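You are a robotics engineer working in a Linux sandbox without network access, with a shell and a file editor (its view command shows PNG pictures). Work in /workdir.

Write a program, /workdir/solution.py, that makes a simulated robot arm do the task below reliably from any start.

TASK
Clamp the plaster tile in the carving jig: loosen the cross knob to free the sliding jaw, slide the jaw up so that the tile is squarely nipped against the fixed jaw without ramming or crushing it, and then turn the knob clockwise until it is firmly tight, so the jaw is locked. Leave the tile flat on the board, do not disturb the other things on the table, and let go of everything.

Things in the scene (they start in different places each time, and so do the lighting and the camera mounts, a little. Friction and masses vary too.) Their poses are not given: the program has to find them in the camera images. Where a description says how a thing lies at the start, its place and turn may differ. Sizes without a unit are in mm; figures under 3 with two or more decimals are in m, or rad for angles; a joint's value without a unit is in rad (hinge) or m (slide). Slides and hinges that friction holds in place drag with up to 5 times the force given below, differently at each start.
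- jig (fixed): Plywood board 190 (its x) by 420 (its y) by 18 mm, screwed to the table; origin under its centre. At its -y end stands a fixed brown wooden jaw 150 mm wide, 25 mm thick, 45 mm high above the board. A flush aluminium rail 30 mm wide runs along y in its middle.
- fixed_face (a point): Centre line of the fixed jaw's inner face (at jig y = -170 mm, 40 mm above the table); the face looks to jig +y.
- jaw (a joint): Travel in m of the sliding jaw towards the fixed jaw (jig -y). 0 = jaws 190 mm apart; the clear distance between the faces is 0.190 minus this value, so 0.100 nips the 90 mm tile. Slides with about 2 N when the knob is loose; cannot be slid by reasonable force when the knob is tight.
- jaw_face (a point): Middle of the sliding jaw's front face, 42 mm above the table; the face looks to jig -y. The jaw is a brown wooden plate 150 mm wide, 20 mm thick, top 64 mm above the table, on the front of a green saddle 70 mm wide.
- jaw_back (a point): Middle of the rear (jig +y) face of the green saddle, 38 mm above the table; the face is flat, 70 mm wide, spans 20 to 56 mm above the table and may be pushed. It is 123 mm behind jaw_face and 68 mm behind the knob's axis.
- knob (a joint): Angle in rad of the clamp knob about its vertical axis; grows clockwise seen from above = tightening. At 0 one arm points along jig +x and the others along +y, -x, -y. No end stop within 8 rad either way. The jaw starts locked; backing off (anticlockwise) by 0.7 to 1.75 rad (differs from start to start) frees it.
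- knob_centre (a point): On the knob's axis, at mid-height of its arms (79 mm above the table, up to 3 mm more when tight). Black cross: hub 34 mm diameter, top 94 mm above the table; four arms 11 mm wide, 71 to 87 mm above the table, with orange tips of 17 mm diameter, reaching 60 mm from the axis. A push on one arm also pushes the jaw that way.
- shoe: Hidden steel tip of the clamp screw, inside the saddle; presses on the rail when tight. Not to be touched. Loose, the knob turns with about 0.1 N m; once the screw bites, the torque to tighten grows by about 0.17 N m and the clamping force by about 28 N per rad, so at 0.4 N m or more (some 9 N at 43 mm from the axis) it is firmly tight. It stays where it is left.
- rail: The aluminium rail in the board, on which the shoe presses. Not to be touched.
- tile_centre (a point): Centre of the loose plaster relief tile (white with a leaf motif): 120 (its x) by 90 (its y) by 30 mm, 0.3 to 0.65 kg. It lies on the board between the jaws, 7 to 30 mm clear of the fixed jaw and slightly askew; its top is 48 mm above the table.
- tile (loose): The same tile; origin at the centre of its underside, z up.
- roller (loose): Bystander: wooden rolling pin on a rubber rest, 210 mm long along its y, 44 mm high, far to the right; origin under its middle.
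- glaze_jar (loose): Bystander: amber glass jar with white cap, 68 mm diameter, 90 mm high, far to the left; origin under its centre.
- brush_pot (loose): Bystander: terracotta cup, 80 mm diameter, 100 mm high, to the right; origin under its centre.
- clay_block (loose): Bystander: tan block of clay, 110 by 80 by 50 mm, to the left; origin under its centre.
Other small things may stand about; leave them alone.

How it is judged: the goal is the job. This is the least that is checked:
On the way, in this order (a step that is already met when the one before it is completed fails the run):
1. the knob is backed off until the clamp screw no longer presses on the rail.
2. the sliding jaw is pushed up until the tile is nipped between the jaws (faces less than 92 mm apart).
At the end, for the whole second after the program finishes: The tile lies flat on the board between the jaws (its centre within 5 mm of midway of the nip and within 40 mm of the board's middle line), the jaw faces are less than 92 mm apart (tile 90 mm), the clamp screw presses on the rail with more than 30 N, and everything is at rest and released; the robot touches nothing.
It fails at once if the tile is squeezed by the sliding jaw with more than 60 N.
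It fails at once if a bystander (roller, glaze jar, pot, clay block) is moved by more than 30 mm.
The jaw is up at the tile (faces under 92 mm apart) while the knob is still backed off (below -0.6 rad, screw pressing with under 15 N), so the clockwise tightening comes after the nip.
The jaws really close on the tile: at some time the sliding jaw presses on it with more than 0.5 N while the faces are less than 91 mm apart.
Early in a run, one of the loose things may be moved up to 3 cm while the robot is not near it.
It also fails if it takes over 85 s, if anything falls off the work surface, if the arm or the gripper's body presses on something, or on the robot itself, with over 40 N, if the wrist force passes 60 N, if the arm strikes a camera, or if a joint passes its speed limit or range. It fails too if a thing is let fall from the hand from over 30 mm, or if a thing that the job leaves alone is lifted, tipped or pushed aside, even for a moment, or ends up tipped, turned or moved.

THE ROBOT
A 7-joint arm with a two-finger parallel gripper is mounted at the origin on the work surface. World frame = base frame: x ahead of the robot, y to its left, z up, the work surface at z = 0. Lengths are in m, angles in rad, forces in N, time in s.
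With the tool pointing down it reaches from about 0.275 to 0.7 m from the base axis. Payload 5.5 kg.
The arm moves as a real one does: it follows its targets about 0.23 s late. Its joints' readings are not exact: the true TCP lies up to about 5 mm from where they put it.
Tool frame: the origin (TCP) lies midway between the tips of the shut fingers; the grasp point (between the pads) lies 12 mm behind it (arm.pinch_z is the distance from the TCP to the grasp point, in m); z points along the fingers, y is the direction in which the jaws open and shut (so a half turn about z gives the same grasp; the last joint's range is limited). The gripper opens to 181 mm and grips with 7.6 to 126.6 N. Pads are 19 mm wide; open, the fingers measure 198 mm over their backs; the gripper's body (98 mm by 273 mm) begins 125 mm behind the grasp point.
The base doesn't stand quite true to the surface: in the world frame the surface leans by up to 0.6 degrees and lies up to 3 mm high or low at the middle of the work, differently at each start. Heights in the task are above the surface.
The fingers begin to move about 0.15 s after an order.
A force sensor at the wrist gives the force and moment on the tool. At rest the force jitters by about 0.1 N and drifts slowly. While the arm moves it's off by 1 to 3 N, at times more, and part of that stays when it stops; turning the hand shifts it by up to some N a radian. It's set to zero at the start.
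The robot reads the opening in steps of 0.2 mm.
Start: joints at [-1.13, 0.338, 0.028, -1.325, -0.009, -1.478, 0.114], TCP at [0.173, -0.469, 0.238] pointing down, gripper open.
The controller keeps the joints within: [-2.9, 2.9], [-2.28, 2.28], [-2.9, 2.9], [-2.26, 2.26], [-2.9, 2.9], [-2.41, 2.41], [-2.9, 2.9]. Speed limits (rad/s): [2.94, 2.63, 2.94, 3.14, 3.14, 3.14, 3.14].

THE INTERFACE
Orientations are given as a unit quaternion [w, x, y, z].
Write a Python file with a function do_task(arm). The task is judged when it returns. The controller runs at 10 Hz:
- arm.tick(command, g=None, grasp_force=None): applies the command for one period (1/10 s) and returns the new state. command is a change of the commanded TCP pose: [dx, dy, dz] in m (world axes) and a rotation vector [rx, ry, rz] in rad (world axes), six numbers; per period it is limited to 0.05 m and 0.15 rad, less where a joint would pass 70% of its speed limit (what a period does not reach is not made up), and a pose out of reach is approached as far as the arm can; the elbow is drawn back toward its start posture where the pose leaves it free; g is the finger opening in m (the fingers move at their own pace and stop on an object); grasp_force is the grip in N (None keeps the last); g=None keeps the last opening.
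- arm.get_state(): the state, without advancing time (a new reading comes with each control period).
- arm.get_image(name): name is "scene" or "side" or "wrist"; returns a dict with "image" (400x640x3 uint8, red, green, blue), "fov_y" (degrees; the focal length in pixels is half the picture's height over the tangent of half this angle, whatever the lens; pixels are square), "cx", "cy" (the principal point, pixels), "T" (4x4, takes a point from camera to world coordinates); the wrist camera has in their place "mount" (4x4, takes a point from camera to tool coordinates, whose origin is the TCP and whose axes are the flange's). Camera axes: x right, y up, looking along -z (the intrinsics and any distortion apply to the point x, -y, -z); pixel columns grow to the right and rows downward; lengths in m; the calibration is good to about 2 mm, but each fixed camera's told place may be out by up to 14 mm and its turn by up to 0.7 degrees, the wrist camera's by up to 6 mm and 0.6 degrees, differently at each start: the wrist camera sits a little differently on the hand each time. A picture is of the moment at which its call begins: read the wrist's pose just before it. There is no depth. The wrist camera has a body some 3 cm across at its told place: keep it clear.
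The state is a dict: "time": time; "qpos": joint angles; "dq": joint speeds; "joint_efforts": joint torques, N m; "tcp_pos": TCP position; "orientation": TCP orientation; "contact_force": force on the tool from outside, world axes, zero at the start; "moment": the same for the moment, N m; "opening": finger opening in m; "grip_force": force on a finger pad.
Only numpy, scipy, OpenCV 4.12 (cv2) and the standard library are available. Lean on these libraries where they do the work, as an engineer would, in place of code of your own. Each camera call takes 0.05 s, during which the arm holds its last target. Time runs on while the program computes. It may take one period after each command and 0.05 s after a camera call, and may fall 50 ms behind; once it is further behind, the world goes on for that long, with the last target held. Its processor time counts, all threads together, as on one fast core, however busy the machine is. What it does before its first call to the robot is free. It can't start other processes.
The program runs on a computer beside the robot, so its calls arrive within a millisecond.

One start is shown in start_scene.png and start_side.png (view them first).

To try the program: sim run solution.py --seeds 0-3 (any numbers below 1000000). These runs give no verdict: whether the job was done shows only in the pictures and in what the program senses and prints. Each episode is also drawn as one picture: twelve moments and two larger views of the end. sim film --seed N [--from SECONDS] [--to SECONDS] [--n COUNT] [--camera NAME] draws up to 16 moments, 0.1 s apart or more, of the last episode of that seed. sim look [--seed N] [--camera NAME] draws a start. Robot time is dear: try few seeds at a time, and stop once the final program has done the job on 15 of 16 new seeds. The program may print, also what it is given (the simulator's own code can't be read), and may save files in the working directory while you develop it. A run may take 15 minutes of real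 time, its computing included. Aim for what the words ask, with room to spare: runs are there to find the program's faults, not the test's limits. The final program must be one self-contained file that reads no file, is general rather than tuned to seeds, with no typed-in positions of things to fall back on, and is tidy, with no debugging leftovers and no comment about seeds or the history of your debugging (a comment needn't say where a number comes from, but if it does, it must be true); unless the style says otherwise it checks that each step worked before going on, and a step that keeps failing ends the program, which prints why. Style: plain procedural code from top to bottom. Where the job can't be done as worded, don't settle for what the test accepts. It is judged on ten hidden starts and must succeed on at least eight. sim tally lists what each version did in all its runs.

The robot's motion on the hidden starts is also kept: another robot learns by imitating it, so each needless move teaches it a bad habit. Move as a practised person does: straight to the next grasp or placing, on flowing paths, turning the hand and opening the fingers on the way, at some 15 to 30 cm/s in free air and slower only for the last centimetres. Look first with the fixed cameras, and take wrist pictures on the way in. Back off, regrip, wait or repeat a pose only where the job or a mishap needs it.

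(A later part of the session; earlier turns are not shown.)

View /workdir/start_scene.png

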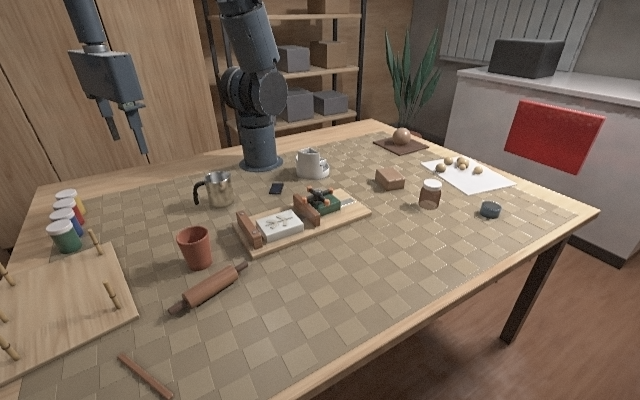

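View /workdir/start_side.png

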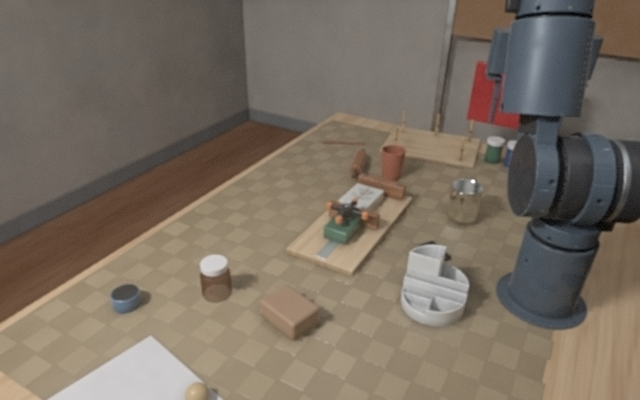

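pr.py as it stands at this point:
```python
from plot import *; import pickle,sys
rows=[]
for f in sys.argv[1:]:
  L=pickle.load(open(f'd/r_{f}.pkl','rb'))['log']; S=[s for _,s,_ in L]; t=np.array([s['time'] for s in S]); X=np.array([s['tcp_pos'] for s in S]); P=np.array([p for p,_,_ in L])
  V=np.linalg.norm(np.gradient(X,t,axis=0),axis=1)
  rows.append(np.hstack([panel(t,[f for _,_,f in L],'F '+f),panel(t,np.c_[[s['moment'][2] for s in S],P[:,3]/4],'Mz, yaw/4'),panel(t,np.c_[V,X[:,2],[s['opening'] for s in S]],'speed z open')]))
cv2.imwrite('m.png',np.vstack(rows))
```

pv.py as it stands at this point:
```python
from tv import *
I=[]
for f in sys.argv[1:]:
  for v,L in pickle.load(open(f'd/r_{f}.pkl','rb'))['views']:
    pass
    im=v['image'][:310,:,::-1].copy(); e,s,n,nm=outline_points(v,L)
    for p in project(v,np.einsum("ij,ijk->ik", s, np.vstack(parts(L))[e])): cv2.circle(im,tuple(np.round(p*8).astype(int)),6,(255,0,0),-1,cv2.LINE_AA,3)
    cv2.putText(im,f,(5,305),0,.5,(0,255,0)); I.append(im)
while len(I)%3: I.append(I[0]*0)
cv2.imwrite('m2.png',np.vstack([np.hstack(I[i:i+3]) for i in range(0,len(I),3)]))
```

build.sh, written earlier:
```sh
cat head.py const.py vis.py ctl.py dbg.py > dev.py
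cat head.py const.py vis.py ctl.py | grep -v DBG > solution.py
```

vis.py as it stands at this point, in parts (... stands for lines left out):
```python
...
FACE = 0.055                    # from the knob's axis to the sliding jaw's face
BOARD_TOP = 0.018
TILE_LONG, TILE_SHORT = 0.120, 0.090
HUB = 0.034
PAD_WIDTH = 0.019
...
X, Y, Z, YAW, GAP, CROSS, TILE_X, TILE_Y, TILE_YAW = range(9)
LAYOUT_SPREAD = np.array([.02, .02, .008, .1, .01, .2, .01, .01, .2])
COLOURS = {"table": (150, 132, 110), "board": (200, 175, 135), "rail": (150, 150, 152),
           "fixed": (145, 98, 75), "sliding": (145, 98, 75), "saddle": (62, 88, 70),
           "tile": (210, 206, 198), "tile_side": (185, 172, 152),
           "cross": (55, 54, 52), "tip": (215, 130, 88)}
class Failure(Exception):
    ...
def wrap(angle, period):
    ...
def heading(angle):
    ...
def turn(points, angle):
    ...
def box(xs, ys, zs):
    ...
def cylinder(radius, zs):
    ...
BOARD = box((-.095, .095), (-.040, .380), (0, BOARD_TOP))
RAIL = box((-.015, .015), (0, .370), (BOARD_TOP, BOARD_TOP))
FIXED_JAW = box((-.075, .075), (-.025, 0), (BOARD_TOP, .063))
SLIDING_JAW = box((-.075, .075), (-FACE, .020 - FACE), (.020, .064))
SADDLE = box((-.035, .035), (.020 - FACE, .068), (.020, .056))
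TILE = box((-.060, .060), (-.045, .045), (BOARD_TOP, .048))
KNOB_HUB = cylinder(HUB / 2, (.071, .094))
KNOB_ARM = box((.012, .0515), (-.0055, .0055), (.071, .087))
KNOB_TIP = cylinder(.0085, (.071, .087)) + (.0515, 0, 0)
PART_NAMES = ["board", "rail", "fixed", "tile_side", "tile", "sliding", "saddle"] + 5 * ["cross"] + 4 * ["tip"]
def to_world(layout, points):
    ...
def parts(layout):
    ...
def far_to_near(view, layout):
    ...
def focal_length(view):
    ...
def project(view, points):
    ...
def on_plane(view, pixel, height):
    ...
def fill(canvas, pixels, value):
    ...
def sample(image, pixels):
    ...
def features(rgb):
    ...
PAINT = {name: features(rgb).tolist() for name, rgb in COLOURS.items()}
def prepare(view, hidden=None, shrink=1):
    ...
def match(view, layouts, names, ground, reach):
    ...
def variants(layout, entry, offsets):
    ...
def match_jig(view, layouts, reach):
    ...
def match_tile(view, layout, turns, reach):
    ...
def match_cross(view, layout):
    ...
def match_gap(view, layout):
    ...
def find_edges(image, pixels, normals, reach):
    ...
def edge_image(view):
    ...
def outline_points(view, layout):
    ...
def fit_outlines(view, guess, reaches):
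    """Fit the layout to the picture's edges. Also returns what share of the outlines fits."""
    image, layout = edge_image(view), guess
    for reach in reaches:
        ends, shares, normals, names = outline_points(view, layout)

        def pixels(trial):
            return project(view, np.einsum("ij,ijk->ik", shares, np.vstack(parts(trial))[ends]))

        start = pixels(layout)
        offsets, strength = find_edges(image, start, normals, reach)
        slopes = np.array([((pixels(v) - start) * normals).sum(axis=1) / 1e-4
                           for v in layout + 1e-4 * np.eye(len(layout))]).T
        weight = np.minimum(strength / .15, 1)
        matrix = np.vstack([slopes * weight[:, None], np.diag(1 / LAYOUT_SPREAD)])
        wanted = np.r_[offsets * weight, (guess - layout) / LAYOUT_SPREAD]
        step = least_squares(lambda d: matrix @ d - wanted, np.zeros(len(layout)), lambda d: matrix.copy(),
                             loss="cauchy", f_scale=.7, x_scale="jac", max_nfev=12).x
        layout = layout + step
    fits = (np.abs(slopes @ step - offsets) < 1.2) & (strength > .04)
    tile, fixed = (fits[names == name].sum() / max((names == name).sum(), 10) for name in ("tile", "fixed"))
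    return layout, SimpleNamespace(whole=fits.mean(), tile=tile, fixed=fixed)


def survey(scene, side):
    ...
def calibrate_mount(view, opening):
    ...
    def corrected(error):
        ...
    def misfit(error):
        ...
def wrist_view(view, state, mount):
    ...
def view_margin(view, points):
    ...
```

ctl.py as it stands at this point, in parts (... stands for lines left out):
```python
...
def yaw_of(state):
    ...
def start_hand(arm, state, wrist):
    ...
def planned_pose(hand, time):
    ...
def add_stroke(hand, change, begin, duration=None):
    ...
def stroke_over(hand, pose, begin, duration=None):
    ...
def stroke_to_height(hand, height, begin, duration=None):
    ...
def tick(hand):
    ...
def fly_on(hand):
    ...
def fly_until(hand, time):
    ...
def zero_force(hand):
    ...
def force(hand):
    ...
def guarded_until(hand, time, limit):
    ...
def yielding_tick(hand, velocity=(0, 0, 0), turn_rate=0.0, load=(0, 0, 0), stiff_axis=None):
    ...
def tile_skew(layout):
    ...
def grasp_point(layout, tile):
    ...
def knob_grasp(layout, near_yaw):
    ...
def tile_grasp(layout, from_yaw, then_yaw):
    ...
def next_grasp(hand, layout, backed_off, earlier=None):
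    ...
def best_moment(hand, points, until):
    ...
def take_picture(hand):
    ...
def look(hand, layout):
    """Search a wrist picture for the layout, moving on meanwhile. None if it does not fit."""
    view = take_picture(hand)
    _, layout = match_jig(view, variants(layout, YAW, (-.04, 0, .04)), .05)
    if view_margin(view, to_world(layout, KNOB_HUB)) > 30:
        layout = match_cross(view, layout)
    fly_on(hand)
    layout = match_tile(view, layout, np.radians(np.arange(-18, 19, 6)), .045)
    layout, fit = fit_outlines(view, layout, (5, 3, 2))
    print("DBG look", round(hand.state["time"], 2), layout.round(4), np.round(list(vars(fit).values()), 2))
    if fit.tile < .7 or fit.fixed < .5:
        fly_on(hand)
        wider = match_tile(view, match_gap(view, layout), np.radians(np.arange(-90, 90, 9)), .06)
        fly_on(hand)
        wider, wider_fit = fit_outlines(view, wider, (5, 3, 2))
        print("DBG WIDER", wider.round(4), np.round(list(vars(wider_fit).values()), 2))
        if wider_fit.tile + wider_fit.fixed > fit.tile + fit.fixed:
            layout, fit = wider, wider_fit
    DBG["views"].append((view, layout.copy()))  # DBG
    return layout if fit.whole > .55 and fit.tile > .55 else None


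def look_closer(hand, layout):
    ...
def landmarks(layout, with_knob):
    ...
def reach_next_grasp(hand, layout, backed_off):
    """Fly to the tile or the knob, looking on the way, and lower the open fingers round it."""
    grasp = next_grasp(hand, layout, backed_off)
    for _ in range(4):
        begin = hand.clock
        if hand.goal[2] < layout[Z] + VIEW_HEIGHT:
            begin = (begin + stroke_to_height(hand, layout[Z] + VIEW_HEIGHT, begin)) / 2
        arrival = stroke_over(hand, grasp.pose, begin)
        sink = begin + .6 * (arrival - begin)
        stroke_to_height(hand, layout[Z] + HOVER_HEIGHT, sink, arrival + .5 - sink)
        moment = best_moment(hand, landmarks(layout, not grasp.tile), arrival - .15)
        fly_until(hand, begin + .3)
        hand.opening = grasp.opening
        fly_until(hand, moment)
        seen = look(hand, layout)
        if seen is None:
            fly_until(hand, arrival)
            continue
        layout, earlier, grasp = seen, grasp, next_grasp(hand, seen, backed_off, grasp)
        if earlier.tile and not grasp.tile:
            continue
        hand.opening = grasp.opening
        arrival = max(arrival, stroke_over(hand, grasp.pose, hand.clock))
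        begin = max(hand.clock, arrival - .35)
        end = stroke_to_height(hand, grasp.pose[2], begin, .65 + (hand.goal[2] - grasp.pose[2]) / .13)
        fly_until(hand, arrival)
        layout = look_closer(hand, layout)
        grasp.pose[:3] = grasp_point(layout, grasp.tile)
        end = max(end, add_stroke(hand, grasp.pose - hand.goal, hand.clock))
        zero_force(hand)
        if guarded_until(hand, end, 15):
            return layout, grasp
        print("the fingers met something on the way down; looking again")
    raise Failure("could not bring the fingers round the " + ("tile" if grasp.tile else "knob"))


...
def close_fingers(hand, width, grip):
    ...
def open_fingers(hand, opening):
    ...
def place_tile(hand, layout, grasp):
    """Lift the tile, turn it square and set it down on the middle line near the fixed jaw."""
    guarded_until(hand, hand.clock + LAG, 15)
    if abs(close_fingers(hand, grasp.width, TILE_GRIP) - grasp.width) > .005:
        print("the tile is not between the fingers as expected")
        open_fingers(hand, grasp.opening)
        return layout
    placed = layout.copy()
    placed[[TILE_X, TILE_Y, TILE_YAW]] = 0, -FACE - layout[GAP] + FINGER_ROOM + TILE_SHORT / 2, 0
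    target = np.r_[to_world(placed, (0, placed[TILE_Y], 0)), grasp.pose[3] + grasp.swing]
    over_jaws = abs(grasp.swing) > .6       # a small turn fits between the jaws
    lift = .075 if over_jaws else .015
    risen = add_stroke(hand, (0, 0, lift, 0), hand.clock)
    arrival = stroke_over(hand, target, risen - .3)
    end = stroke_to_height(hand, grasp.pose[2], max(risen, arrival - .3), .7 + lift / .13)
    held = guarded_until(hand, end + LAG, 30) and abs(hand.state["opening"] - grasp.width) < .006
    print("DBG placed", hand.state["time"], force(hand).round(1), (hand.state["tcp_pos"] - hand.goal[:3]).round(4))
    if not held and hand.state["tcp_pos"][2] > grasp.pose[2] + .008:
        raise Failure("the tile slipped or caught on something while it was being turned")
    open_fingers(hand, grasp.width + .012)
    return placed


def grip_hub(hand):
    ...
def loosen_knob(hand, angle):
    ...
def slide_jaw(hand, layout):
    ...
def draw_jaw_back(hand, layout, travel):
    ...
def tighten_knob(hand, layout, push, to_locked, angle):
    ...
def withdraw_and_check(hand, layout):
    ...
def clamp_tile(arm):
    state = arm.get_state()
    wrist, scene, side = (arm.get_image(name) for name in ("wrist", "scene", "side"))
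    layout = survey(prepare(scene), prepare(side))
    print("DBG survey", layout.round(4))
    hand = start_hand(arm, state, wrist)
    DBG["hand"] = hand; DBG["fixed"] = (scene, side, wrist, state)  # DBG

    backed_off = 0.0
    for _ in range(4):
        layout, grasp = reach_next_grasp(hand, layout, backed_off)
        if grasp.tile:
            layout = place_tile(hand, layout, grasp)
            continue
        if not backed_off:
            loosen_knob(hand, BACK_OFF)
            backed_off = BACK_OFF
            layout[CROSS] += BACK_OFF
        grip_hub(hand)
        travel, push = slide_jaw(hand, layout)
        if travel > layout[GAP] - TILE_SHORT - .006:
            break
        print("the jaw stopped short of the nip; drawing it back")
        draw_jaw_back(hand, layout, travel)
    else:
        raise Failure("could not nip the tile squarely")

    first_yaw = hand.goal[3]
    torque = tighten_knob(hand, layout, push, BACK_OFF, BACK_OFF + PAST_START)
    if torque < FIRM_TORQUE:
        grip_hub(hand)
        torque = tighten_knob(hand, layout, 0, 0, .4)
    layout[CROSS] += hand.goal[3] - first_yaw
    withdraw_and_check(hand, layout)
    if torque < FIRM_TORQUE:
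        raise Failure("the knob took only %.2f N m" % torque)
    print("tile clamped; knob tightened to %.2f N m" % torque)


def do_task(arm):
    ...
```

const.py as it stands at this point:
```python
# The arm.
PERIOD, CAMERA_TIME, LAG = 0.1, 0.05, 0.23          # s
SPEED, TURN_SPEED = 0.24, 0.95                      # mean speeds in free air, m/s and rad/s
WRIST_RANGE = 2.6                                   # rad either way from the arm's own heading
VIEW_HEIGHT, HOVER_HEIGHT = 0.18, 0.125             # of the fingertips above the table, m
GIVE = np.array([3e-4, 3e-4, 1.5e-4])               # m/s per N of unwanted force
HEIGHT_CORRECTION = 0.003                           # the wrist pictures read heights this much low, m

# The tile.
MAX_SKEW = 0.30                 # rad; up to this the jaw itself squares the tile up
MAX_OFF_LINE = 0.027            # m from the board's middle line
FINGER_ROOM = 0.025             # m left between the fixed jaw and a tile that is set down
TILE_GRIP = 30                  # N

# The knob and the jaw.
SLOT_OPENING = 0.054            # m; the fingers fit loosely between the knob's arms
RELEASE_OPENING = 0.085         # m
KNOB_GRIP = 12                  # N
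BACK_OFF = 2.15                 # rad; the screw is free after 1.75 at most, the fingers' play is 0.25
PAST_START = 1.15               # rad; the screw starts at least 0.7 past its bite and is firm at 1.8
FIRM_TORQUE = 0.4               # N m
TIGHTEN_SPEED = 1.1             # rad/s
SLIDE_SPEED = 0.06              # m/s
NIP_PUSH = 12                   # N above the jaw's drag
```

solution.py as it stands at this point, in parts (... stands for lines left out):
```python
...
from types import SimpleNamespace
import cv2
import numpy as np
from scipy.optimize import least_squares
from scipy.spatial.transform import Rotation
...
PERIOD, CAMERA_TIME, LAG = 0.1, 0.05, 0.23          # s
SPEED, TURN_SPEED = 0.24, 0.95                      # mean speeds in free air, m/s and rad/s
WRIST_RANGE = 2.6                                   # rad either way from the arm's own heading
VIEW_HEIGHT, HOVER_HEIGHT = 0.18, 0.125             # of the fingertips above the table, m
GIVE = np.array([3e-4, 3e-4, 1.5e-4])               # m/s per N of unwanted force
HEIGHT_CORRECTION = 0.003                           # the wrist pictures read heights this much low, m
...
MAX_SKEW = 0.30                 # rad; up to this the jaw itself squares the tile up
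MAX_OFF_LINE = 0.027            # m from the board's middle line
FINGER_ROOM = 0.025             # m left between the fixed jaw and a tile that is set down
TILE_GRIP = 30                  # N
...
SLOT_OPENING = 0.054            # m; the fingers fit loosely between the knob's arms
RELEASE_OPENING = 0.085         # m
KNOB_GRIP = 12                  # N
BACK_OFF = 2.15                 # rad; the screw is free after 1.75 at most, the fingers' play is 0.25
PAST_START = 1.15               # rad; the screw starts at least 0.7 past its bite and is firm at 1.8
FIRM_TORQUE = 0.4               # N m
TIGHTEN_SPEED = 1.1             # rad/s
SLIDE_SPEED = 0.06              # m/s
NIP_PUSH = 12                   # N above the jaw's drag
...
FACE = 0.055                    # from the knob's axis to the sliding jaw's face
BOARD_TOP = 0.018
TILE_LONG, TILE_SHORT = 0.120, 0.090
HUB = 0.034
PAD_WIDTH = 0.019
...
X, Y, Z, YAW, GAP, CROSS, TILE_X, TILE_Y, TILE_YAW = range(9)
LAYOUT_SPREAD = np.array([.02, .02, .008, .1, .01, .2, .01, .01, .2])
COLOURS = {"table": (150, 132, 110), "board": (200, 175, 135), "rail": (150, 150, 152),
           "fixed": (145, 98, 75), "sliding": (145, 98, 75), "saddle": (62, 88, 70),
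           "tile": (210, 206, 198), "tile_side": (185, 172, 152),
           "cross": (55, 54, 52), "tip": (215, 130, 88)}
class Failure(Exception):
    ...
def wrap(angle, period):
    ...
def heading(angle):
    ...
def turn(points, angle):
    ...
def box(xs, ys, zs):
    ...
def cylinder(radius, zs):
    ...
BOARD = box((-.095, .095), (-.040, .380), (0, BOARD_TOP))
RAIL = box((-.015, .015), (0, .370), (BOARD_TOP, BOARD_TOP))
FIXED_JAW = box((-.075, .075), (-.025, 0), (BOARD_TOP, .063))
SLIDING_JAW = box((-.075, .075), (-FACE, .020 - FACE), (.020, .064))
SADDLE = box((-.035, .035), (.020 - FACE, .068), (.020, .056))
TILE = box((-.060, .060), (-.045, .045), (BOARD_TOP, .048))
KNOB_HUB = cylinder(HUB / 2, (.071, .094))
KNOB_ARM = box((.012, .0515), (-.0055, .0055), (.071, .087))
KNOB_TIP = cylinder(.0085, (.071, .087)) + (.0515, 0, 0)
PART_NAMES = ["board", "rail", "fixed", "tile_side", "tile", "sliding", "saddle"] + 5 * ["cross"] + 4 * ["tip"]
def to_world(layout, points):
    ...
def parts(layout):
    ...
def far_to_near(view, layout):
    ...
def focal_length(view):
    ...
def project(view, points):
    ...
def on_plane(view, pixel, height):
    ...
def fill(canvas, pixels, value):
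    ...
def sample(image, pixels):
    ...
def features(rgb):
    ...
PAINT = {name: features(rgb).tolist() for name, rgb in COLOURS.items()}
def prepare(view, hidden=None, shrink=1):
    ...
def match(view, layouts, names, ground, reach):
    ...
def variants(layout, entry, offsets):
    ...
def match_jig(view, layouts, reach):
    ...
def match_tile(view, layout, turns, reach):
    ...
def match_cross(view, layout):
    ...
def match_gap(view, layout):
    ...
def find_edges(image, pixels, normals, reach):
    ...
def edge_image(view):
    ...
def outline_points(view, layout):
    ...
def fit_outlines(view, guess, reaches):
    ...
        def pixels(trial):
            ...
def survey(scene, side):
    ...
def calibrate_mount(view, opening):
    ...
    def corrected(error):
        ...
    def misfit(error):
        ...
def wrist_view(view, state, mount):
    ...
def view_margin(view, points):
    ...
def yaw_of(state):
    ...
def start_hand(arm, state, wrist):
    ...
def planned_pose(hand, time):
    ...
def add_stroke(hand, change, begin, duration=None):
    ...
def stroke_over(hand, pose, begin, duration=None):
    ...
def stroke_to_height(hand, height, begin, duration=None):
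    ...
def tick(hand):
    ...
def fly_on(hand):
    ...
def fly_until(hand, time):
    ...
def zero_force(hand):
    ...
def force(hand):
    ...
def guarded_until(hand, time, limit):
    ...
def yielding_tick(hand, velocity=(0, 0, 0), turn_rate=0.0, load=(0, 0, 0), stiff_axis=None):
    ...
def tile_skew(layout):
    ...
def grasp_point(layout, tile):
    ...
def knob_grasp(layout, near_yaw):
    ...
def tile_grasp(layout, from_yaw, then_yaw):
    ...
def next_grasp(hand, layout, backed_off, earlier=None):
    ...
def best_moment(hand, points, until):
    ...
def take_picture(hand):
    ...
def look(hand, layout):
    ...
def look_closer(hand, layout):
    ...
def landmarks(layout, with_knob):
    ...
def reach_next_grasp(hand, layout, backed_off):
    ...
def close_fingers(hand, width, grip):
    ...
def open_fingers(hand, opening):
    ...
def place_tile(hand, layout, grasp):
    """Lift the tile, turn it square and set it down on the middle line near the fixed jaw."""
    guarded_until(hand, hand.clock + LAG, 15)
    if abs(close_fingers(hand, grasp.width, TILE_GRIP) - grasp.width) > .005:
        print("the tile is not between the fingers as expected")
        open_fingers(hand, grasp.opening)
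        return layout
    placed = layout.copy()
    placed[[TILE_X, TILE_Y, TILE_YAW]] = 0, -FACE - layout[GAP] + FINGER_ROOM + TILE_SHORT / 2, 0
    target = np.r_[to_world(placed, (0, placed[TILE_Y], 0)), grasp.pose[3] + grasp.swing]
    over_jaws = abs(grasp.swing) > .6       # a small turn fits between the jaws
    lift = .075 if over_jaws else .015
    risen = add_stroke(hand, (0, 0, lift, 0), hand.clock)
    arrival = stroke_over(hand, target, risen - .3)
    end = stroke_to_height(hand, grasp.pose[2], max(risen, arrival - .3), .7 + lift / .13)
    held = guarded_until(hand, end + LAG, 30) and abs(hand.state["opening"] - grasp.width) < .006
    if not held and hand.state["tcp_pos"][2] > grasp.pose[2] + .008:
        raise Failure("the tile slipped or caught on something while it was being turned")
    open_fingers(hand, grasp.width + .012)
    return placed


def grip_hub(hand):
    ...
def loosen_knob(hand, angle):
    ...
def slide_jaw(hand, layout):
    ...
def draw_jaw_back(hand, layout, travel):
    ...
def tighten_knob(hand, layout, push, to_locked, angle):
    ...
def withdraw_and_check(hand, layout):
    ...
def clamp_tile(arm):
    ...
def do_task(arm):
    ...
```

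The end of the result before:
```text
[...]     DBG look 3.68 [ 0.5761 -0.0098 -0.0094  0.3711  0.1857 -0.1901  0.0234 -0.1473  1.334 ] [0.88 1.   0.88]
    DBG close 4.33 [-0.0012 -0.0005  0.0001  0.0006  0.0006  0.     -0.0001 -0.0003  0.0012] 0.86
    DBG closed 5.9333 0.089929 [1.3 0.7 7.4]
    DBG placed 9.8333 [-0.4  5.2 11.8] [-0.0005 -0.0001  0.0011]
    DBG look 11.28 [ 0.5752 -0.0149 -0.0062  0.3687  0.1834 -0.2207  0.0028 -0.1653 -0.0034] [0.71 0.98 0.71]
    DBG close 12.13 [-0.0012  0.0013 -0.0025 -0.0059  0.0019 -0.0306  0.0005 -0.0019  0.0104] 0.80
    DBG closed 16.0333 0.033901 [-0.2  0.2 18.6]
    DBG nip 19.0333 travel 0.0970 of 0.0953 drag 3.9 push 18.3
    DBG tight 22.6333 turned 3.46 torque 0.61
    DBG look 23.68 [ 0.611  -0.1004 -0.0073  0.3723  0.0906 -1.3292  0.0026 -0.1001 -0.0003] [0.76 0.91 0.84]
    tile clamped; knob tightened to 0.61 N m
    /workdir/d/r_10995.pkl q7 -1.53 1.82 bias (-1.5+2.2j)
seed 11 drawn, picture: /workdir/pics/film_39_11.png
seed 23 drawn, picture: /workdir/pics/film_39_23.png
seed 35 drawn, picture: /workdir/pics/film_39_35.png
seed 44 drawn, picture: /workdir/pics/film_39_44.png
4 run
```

```bash
cd /workdir; python3 - <<'E'
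s=open('vis.py').read()
s=s.replace('''    tile, fixed = (fits[names == name].sum() / max((names == name).sum(), 10) for name in ("tile", "fixed"))
    return layout, SimpleNamespace(whole=fits.mean(), tile=tile, fixed=fixed)''','''    tile, fixed = fits[names == "tile"], fits[names == "fixed"]
    return layout, SimpleNamespace(whole=fits.mean(), tile=tile.sum() / max(len(tile), 10),
                                   fixed=fixed.mean() if len(fixed) > 20 else 1.0)''')
open('vis.py','w').write(s)
s=open('ctl.py').read()
s=s.replace("(-.04, 0, .04)","(-.03, 0, .03)").replace("(5, 3, 2)","(5, 4, 3, 2)")
s=s.replace('''        wider = match_tile(view, match_gap(view, layout), np.radians(np.arange(-90, 90, 9)), .06)
''','''        wider = match_gap(view, layout) if fit.fixed < .5 else layout
        wider = match_tile(view, wider, np.radians(np.arange(-90, 90, 9)), .06)
''')
s=s.replace('''    held = guarded_until(''','''    guarded_until(hand, risen - .3 + LAG, np.inf)       # lifting only eases the force
    held = guarded_until(''')
s=s.replace('''    if not held and hand.state["tcp_pos"][2] > grasp.pose[2] + .008:
''','''    if not held and np.abs(hand.pose - np.r_[target[:2], grasp.pose[2], target[3]]).max() > .008:
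''')
s=s.replace('''    for _ in range(4):
        layout, grasp = reach''','''    for _ in range(5):
        layout, grasp = reach''')
open('ctl.py','w').write(s)
s=open('const.py').read()
s=s.replace("TILE_GRIP = 30","TILE_GRIP = 22")
open('const.py','w').write(s)
E
python3 pr.py 74917 34197 10995;python3 pv.py 74917; sh build.sh; sed 's/^MAX_SKEW = 0.30/MAX_SKEW = 2.0/' dev.py > dev_skew.py; sim run dev_skew.py --seeds 13
```

View /workdir/m.png

View /workdir/m2.png

```text
seed 13: ran (36.35 s, 0.15 s of it while the program computed)
  peaks (forces smoothed over 0.04 s; joint_speed as a share of its limit): {'wrist_N': 37.07, 'joint_speed': 0.37}
  printed:
    DBG survey [ 0.6137  0.1685  0.     -0.1939  0.1874 -0.2772  0.0239 -0.1449 -1.4764]
    DBG look 3.95 [ 0.6152  0.1659 -0.0065 -0.1947  0.1868 -0.3112  0.0213 -0.145  -1.4547] [0.88 1.   0.96]
    DBG close 4.6 [-0.0004  0.0003 -0.002   0.0009 -0.0004  0.0011 -0.0005 -0.0012 -0.0139] 0.75
    DBG closed 8.5 0.033901 [ 0.6  2.7 15.2]
    DBG nip 11.4 travel 0.0679 of 0.0965 drag 10.2 push 23.0
    the jaw stopped short of the nip; drawing it back
    DBG look 16.05 [ 0.6149  0.1615 -0.0082 -0.1952  0.1821  1.8225  0.0207 -0.1786 -1.5717] [0.87 1.   1.  ]
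    DBG close 16.8 [-0.0002  0.0006 -0.      0.0009  0.0034 -0.0019  0.0001  0.0002  0.0018] 0.81
    DBG closed 18.3 0.089929 [-5.9  2.5 27.6]
    DBG placed 21.9 [-0.1 -0.3 -6.1] [-0.0001 -0.0003  0.0016]
    DBG look 23.95 [ 0.6146  0.1617 -0.0072 -0.1957  0.1821  1.8217  0.001  -0.1707 -0.0018] [0.82 1.   0.77]
    DBG close 25.9 [ 0.0003 -0.0002 -0.0006  0.0016 -0.0006 -0.0027  0.0002 -0.0014 -0.0012] 0.83
    DBG closed 26.8 0.033698 [ 6.2  4.4 23.5]
    DBG nip 30.4 travel 0.0934 of 0.0915 drag 9.4 push 21.7
    DBG tight 34.0 turned 3.46 torque 0.67
    DBG look 35.05 [ 0.5966  0.0714 -0.007  -0.1923  0.0902 -1.4242  0.0009 -0.0994 -0.0042] [0.78 1.   0.84]
    tile clamped; knob tightened to 0.67 N m
    /workdir/d/r_74917.pkl q7 -2.16 1.19 bias (-1.6-2.9j)
seed 13 drawn, picture: /workdir/pics/film_40_13.png
1 run
```

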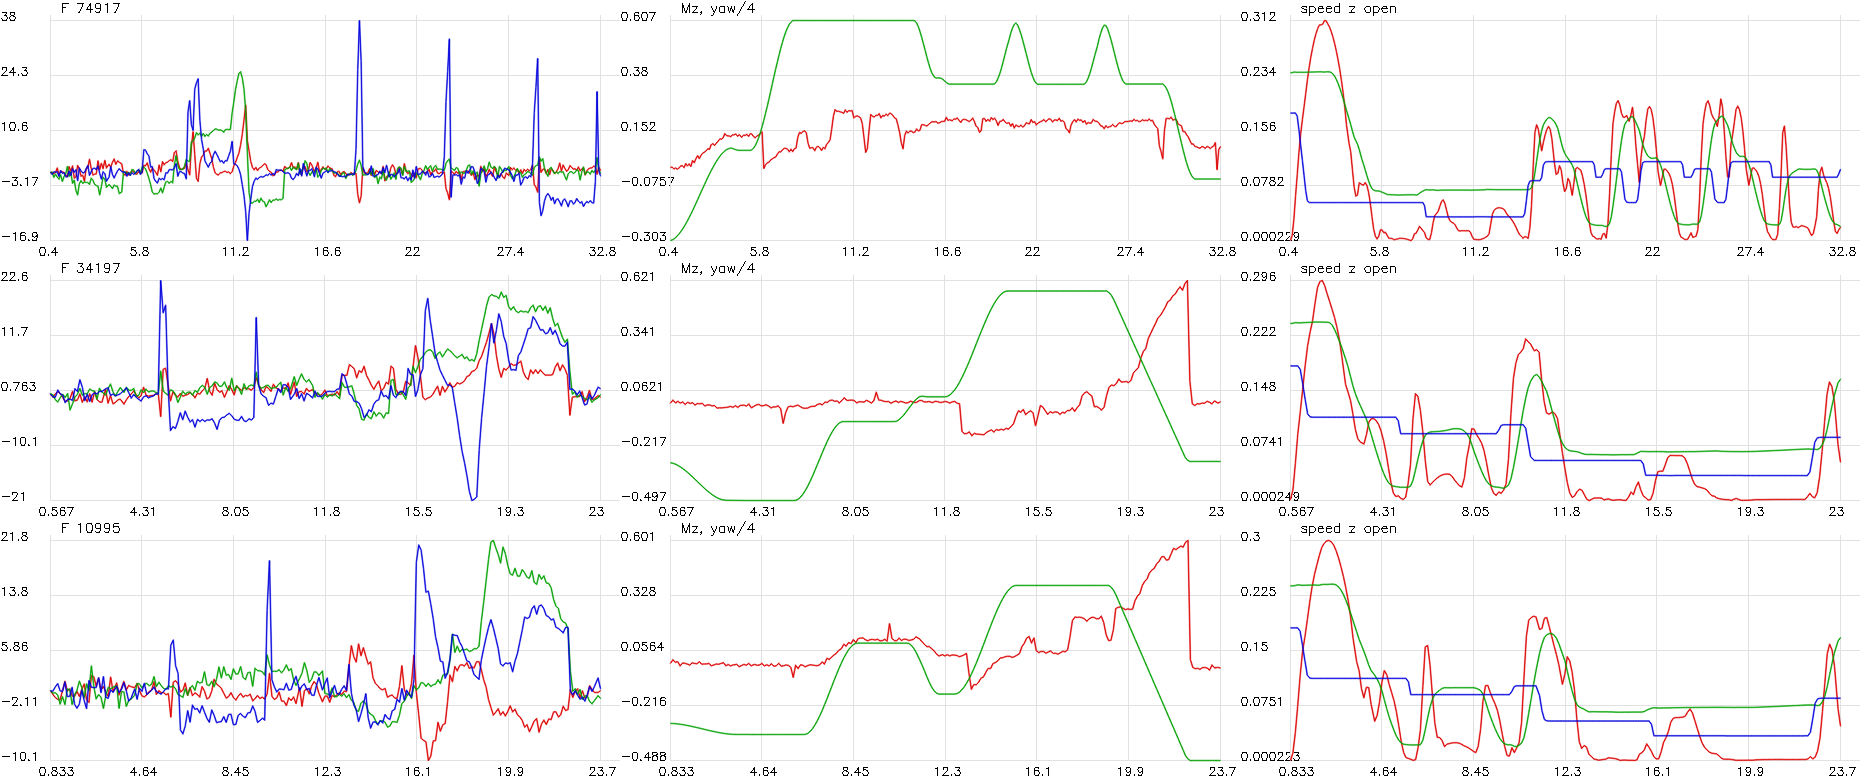

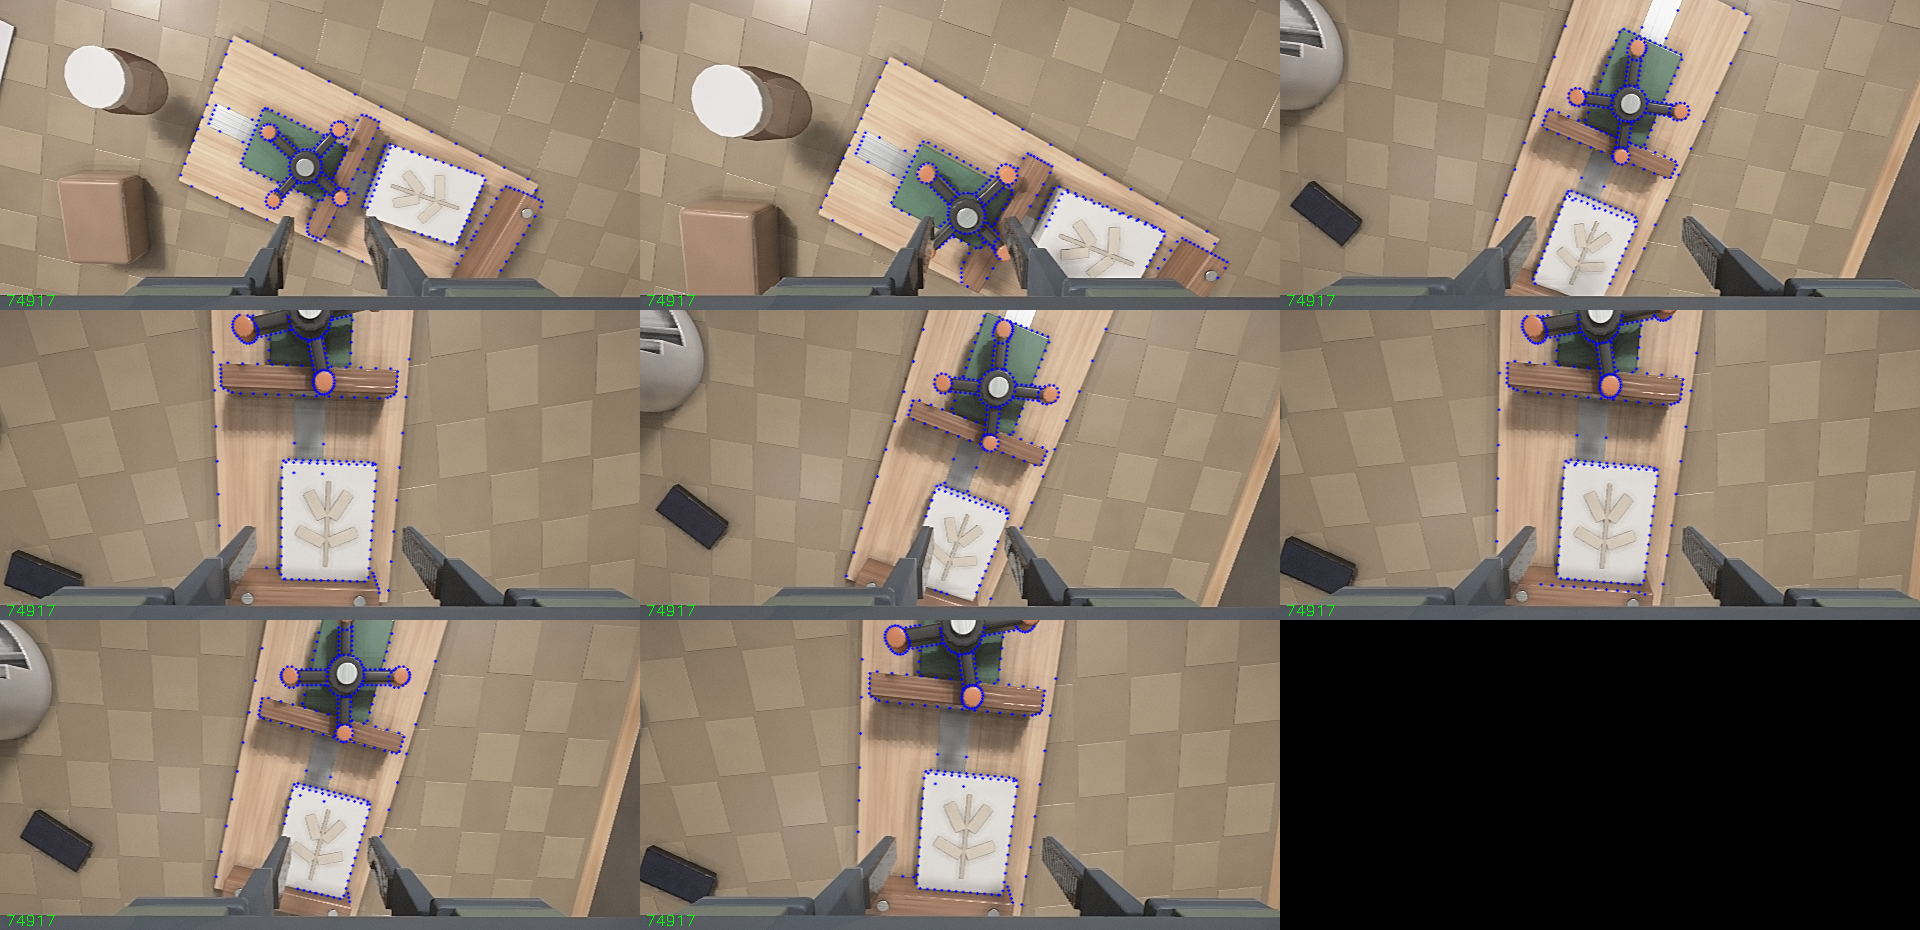

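```bash
cd /workdir; python3 - <<'E'
s=open('ctl.py').read()
s=s.replace('''    guarded_until(hand, hand.clock + LAG, 15)
''','''    guarded_until(hand, hand.clock + LAG, 15)
    height = hand.goal[2] = hand.state["tcp_pos"][2]    # sinking further would press the tile down
''')
s=s.replace("end = stroke_to_height(hand, grasp.pose[2], max(risen","end = stroke_to_height(hand, height - .0005, max(risen").replace("np.r_[target[:2], grasp.pose[2], target[3]]","np.r_[target[:2], height, target[3]]")
s=s.replace('''    if not held and np.abs(hand.pose - np.r_[target[:2], height, target[3]]).max() > .008:''','''    if not held and np.abs(hand.pose - target).max() > .008:''')
s=s.replace('''    target = np.r_[to_world(placed, (0, placed[TILE_Y], 0)), grasp.pose[3] + grasp.swing]''','''    target = np.r_[to_world(placed, (0, placed[TILE_Y], 0))[:2], height - .0005, grasp.pose[3] + grasp.swing]''').replace("stroke_to_height(hand, height - .0005,","stroke_to_height(hand, target[2],")
s=s.replace('''    held = guarded_until(hand, end + LAG, 30) and abs(hand.state["opening"] - grasp.width) < .006
''','''    unhindered = guarded_until(hand, end + LAG, 30)
''').replace('''    if not held and np.abs(hand.pose - target).max() > .008:
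        raise Failure("the tile slipped or caught on something while it was being turned")
''','''    if abs(hand.state["opening"] - grasp.width) > .005:
        raise Failure("the tile slipped from the fingers")
    if not unhindered and np.abs(hand.pose - target).max() > .008:
        raise Failure("the tile caught on something while it was being turned")
''')
open('ctl.py','w').write(s)
E
sh build.sh; python3 -m py_compile solution.py; awk 'length>112' solution.py; sed -n '1,75p' solution.py; sed -n '/^# -* approach/,$p' solution.py
```

```text
"""Clamp the plaster tile in the carving jig.

The fixed cameras find the jig and the wrist camera refines it on the way in.
A tile that the jaw could not square up is first lifted, turned and set down.
Then, in one grasp of the knob's hub, the hand loosens the knob, slides the jaw
up to the tile and tightens the knob again.
"""
from types import SimpleNamespace

import cv2
import numpy as np
from scipy.optimize import least_squares
from scipy.spatial.transform import Rotation

cv2.setNumThreads(1)

# The arm.
PERIOD, CAMERA_TIME, LAG = 0.1, 0.05, 0.23          # s
SPEED, TURN_SPEED = 0.24, 0.95                      # mean speeds in free air, m/s and rad/s
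WRIST_RANGE = 2.6                                   # rad either way from the arm's own heading
VIEW_HEIGHT, HOVER_HEIGHT = 0.18, 0.125             # of the fingertips above the table, m
GIVE = np.array([3e-4, 3e-4, 1.5e-4])               # m/s per N of unwanted force
HEIGHT_CORRECTION = 0.003                           # the wrist pictures read heights this much low, m

# The tile.
MAX_SKEW = 0.30                 # rad; up to this the jaw itself squares the tile up
MAX_OFF_LINE = 0.027            # m from the board's middle line
FINGER_ROOM = 0.025             # m left between the fixed jaw and a tile that is set down
TILE_GRIP = 22                  # N

# The knob and the jaw.
SLOT_OPENING = 0.054            # m; the fingers fit loosely between the knob's arms
RELEASE_OPENING = 0.085         # m
KNOB_GRIP = 12                  # N
BACK_OFF = 2.15                 # rad; the screw is free after 1.75 at most, the fingers' play is 0.25
PAST_START = 1.15               # rad; the screw starts at least 0.7 past its bite and is firm at 1.8
FIRM_TORQUE = 0.4               # N m
TIGHTEN_SPEED = 1.1             # rad/s
SLIDE_SPEED = 0.06              # m/s
NIP_PUSH = 12                   # N above the jaw's drag

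# Sizes of the jig, the tile and the fingers, in m.
FACE = 0.055                    # from the knob's axis to the sliding jaw's face
BOARD_TOP = 0.018
TILE_LONG, TILE_SHORT = 0.120, 0.090
HUB = 0.034
PAD_WIDTH = 0.019

# A layout is a vector with these entries. Its frame has the jig's axes and its
# origin on the table under the knob; the tile's entries are in that frame.
X, Y, Z, YAW, GAP, CROSS, TILE_X, TILE_Y, TILE_YAW = range(9)
LAYOUT_SPREAD = np.array([.02, .02, .008, .1, .01, .2, .01, .01, .2])

COLOURS = {"table": (150, 132, 110), "board": (200, 175, 135), "rail": (150, 150, 152),
           "fixed": (145, 98, 75), "sliding": (145, 98, 75), "saddle": (62, 88, 70),
           "tile": (210, 206, 198), "tile_side": (185, 172, 152),
           "cross": (55, 54, 52), "tip": (215, 130, 88)}


class Failure(Exception):
    """A step did not work and the job cannot go on."""


# ------------------------------------------------------------------ geometry

def wrap(angle, period):
    """The equivalent of an angle that lies nearest to zero."""
    return (angle + period / 2) % period - period / 2


def heading(angle):
    return np.array([np.cos(angle), np.sin(angle), 0.0])


def turn(points, angle):
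# ------------------------------------------------------------------ approach

def tile_skew(layout):
    return wrap(layout[TILE_YAW], np.pi)


def grasp_point(layout, tile):
    """Where the fingertips go: a little above the board, or level with the knob's arms."""
    point = (layout[TILE_X], layout[TILE_Y], BOARD_TOP + .009) if tile else (0, 0, .075)
    return to_world(layout, point) + (0, 0, HEIGHT_CORRECTION)


def knob_grasp(layout, near_yaw):
    """The pose with the fingertips between the knob's arms."""
    yaw = near_yaw + wrap(layout[YAW] + layout[CROSS] + np.pi / 4 - near_yaw, np.pi / 2)
    return SimpleNamespace(tile=False, opening=SLOT_OPENING, pose=np.r_[grasp_point(layout, False), yaw])


def tile_grasp(layout, from_yaw, then_yaw):
    """The grasp and the turn that square the tile up with the least turning of the hand.

    Across its length the fingers clear the jaws while the tile is nearly square,
    across its width while it is well askew.
    """
    skew, centre = tile_skew(layout), grasp_point(layout, True)
    options = []
    for quarter in range(-4, 5):
        yaw, lengthwise = layout[YAW] + skew + quarter * np.pi / 2, quarter % 2 == 1
        clear = abs(skew) < .95 if lengthwise else abs(skew) > .6
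        for swing in (-skew, np.copysign(np.pi, skew) - skew):
            wrist = np.array([yaw, yaw + swing]) - np.arctan2(centre[1], centre[0])
            if clear and np.abs(wrist).max() < WRIST_RANGE:
                cost = abs(yaw - from_yaw) + 2 * abs(swing) + .8 * abs(yaw + swing - then_yaw)
                options.append((cost, yaw, swing, TILE_LONG if lengthwise else TILE_SHORT))
    _, yaw, swing, width = min(options)
    return SimpleNamespace(tile=True, opening=width + .022, pose=np.r_[centre, yaw], swing=swing, width=width)


def next_grasp(hand, layout, backed_off, earlier=None):
    """The grasp that comes next. An earlier choice stands unless it is clearly wrong."""
    knob_yaw = np.arctan2(layout[Y], layout[X]) - .25 + backed_off      # leaves the wrist room both ways
    max_skew = .06 if backed_off else MAX_SKEW          # the knob is loose only after a jam
    tolerance = 1 if earlier is None else .85 if earlier.tile else 1.15
    if max(abs(tile_skew(layout)) / max_skew, abs(layout[TILE_X]) / MAX_OFF_LINE) > tolerance:
        return tile_grasp(layout, hand.goal[3], knob_grasp(layout, knob_yaw).pose[3])
    return knob_grasp(layout, knob_yaw if earlier is None or earlier.tile else earlier.pose[3])


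def best_moment(hand, points, until):
    """The latest moment on the planned path at which the wrist camera sees the points well."""
    best = (-np.inf, hand.clock)
    for time in np.arange(hand.clock, until, PERIOD):
        pose, tool = planned_pose(hand, time - LAG), np.eye(4)
        tool[:3] = np.c_[heading(pose[3]), heading(pose[3] - np.pi / 2), (0, 0, -1), pose[:3]]
        best = max(best, (min(view_margin(dict(hand.wrist, T=tool @ hand.mount), points), 30), time))
    return best[1]


def take_picture(hand):
    view = wrist_view(hand.arm.get_image("wrist"), hand.state, hand.mount)
    hand.clock += CAMERA_TIME
    fly_on(hand)
    return view


def look(hand, layout):
    """Search a wrist picture for the layout, moving on meanwhile. None if it does not fit."""
    view = take_picture(hand)
    _, layout = match_jig(view, variants(layout, YAW, (-.03, 0, .03)), .05)
    if view_margin(view, to_world(layout, KNOB_HUB)) > 30:
        layout = match_cross(view, layout)
    fly_on(hand)
    layout = match_tile(view, layout, np.radians(np.arange(-18, 19, 6)), .045)
    layout, fit = fit_outlines(view, layout, (5, 4, 3, 2))
    if fit.tile < .7 or fit.fixed < .5:
        fly_on(hand)
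        wider = match_gap(view, layout) if fit.fixed < .5 else layout
        wider = match_tile(view, wider, np.radians(np.arange(-90, 90, 9)), .06)
        fly_on(hand)
        wider, wider_fit = fit_outlines(view, wider, (5, 4, 3, 2))
        if wider_fit.tile + wider_fit.fixed > fit.tile + fit.fixed:
            layout, fit = wider, wider_fit
    return layout if fit.whole > .55 and fit.tile > .55 else None


def look_closer(hand, layout):
    """Trim a known layout by a close wrist picture."""
    view = take_picture(hand)
    trimmed, fit = fit_outlines(view, layout, (6, 3, 2))
    return trimmed if fit.whole > .55 else layout


def landmarks(layout, with_knob):
    """World points that a wrist picture should show."""
    tile = turn(TILE, layout[TILE_YAW]) + (layout[TILE_X], layout[TILE_Y], 0)
    far_end = box((-.05, .05), (-FACE, .05) if with_knob else [-FACE], [.07])
    return to_world(layout, np.vstack([tile, far_end, (0, -FACE - layout[GAP] - .01, .063)]))


def reach_next_grasp(hand, layout, backed_off):
    """Fly to the tile or the knob, looking on the way, and lower the open fingers round it."""
    grasp = next_grasp(hand, layout, backed_off)
    for _ in range(4):
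        begin = hand.clock
        if hand.goal[2] < layout[Z] + VIEW_HEIGHT:
            begin = (begin + stroke_to_height(hand, layout[Z] + VIEW_HEIGHT, begin)) / 2
        arrival = stroke_over(hand, grasp.pose, begin)
        sink = begin + .6 * (arrival - begin)
        stroke_to_height(hand, layout[Z] + HOVER_HEIGHT, sink, arrival + .5 - sink)
        moment = best_moment(hand, landmarks(layout, not grasp.tile), arrival - .15)
        fly_until(hand, begin + .3)
        hand.opening = grasp.opening
        fly_until(hand, moment)
        seen = look(hand, layout)
        if seen is None:
            fly_until(hand, arrival)
            continue
        layout, earlier, grasp = seen, grasp, next_grasp(hand, seen, backed_off, grasp)
        if earlier.tile and not grasp.tile:
            continue
        hand.opening = grasp.opening
        arrival = max(arrival, stroke_over(hand, grasp.pose, hand.clock))
        begin = max(hand.clock, arrival - .35)
        end = stroke_to_height(hand, grasp.pose[2], begin, .65 + (hand.goal[2] - grasp.pose[2]) / .13)
        fly_until(hand, arrival)
        layout = look_closer(hand, layout)
        grasp.pose[:3] = grasp_point(layout, grasp.tile)
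        end = max(end, add_stroke(hand, grasp.pose - hand.goal, hand.clock))
        zero_force(hand)
        if guarded_until(hand, end, 15):
            return layout, grasp
        print("the fingers met something on the way down; looking again")
    raise Failure("could not bring the fingers round the " + ("tile" if grasp.tile else "knob"))


# ------------------------------------------------------------------- the job

def close_fingers(hand, width, grip):
    """Close on something of about this width, giving way to it. Returns the width felt."""
    hand.opening, hand.grip = width - .015, grip
    for count in range(10):
        before = hand.state["opening"]
        yielding_tick(hand)
        if count >= 2 and before - hand.state["opening"] < .001:
            break
    return hand.state["opening"]


def open_fingers(hand, opening):
    hand.opening = opening
    for _ in range(3):
        tick(hand)


def place_tile(hand, layout, grasp):
    """Lift the tile, turn it square and set it down on the middle line near the fixed jaw."""
    guarded_until(hand, hand.clock + LAG, 15)
    height = hand.goal[2] = hand.state["tcp_pos"][2]    # sinking further would press the tile down
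    if abs(close_fingers(hand, grasp.width, TILE_GRIP) - grasp.width) > .005:
        print("the tile is not between the fingers as expected")
        open_fingers(hand, grasp.opening)
        return layout
    placed = layout.copy()
    placed[[TILE_X, TILE_Y, TILE_YAW]] = 0, -FACE - layout[GAP] + FINGER_ROOM + TILE_SHORT / 2, 0
    target = np.r_[to_world(placed, (0, placed[TILE_Y], 0))[:2], height - .0005, grasp.pose[3] + grasp.swing]
    over_jaws = abs(grasp.swing) > .6       # a small turn fits between the jaws
    lift = .075 if over_jaws else .015
    risen = add_stroke(hand, (0, 0, lift, 0), hand.clock)
    arrival = stroke_over(hand, target, risen - .3)
    end = stroke_to_height(hand, target[2], max(risen, arrival - .3), .7 + lift / .13)
    guarded_until(hand, risen - .3 + LAG, np.inf)       # lifting only eases the force
    unhindered = guarded_until(hand, end + LAG, 30)
    if abs(hand.state["opening"] - grasp.width) > .005:
        raise Failure("the tile slipped from the fingers")
    if not unhindered and np.abs(hand.pose - target).max() > .008:
        raise Failure("the tile caught on something while it was being turned")
    open_fingers(hand, grasp.width + .012)
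    return placed


def grip_hub(hand):
    if not HUB - .003 < close_fingers(hand, HUB, KNOB_GRIP) < SLOT_OPENING + .002:
        raise Failure("the fingers did not close on the knob's hub")


def loosen_knob(hand, angle):
    """Turn the knob anticlockwise with the fingers loose between its arms.

    The hand rises and sinks some mm as a turn begins and ends; a grip would strain against that.
    """
    end = add_stroke(hand, (0, 0, 0, angle), hand.clock)
    if not guarded_until(hand, end + 2 * LAG, 40):
        raise Failure("the knob does not turn")


def slide_jaw(hand, layout):
    """Push the jaw up until the tile stops it. Returns the jaw's travel and the push that holds it."""
    forward = heading(layout[YAW] - np.pi / 2)
    skew = abs(tile_skew(layout))
    to_nip = layout[GAP] - TILE_SHORT
    to_corners = layout[GAP] - TILE_SHORT * np.cos(skew) - TILE_LONG * np.sin(skew)
    origin, drag, drags, speed = hand.goal[:3].copy(), -force(hand) @ forward + 14, [], 0.0
    while True:
        ordered = (hand.goal[:3] - origin) @ forward
        travel = (hand.state["tcp_pos"] - layout[:3]) @ forward
        push = -force(hand) @ forward
        if .005 < travel < to_corners - .003:
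            drags.append(push)
            drag = np.median(drags) if len(drags) > 3 else drag
        if push > drag + NIP_PUSH:
            return travel, drag + .7 * NIP_PUSH
        if ordered > to_nip + .025:
            raise Failure("the jaw met no tile")
        creep = .014 if ordered < to_nip - .002 and push < drag + NIP_PUSH / 3 else .006
        speed = min(speed + .02, np.clip(3 * (to_corners - ordered), creep, SLIDE_SPEED))
        yielding_tick(hand, speed * forward, stiff_axis=forward)


def draw_jaw_back(hand, layout, travel):
    """Return the jaw to where it was and let go of the knob."""
    backward = heading(layout[YAW] + np.pi / 2)
    end = add_stroke(hand, np.r_[backward * (travel + .004), 0], hand.clock, .6 + abs(travel) / .04)
    while hand.clock < end + LAG:
        yielding_tick(hand, stiff_axis=backward)
    open_fingers(hand, RELEASE_OPENING)


def tighten_knob(hand, layout, push, to_locked, angle):
    """Turn the knob clockwise by an angle and let go. Returns the last torque on it.

    The jaw is held against the tile for the first to_locked radians. The sensor's
    moment drifts as the hand turns, so the torque is taken from its drop on letting go.
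    """
    backward = heading(layout[YAW] + np.pi / 2)
    first_yaw, rate, moments = hand.goal[3], 0.0, []
    while first_yaw - hand.goal[3] < angle:
        turned = first_yaw - hand.goal[3]
        rate = min(rate + .3, TIGHTEN_SPEED)
        holding = np.clip(1 - (turned - to_locked) / .8, 0, 1)
        yielding_tick(hand, turn_rate=-rate, load=holding * push * backward)
        moments.append(hand.state["moment"][2])
        if np.linalg.norm(force(hand)) > 48:
            break
    hand.opening = RELEASE_OPENING
    for share in (.6, .25, 0, 0):
        hand.goal[3] -= share * rate * PERIOD
        tick(hand)
    torque = np.median(moments[-3:]) - hand.state["moment"][2]
    return torque


def withdraw_and_check(hand, layout):
    """Lift the hand clear and confirm by a wrist picture that the tile sits square in the nip."""
    end = stroke_to_height(hand, layout[Z] + VIEW_HEIGHT, hand.clock)
    fly_until(hand, end - PERIOD)
    nipped = layout.copy()
    nipped[:3] = to_world(layout, (0, TILE_SHORT - layout[GAP], 0))
    nipped[[GAP, TILE_Y, TILE_YAW]] = TILE_SHORT, -FACE - TILE_SHORT / 2, 0
    seen = look(hand, nipped)
    fly_until(hand, end + LAG)
    if seen is None:
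        raise Failure("the last picture does not show the clamped tile")
    if seen[GAP] > TILE_SHORT + .007 or abs(tile_skew(seen)) > .04 or abs(seen[TILE_X]) > .040:
        raise Failure("the tile does not sit square in the nip")


def clamp_tile(arm):
    state = arm.get_state()
    wrist, scene, side = (arm.get_image(name) for name in ("wrist", "scene", "side"))
    layout = survey(prepare(scene), prepare(side))
    hand = start_hand(arm, state, wrist)

    backed_off = 0.0
    for _ in range(5):
        layout, grasp = reach_next_grasp(hand, layout, backed_off)
        if grasp.tile:
            layout = place_tile(hand, layout, grasp)
            continue
        if not backed_off:
            loosen_knob(hand, BACK_OFF)
            backed_off = BACK_OFF
            layout[CROSS] += BACK_OFF
        grip_hub(hand)
        travel, push = slide_jaw(hand, layout)
        if travel > layout[GAP] - TILE_SHORT - .006:
            break
        print("the jaw stopped short of the nip; drawing it back")
        draw_jaw_back(hand, layout, travel)
    else:
        raise Failure("could not nip the tile squarely")

    first_yaw = hand.goal[3]
    torque = tighten_knob(hand, layout, push, BACK_OFF, BACK_OFF + PAST_START)
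    if torque < FIRM_TORQUE:
        grip_hub(hand)
        torque = tighten_knob(hand, layout, 0, 0, .4)
    layout[CROSS] += hand.goal[3] - first_yaw
    withdraw_and_check(hand, layout)
    if torque < FIRM_TORQUE:
        raise Failure("the knob took only %.2f N m" % torque)
    print("tile clamped; knob tightened to %.2f N m" % torque)


def do_task(arm):
    try:
        clamp_tile(arm)
    except Failure as failure:
        print("stopped:", failure)
```

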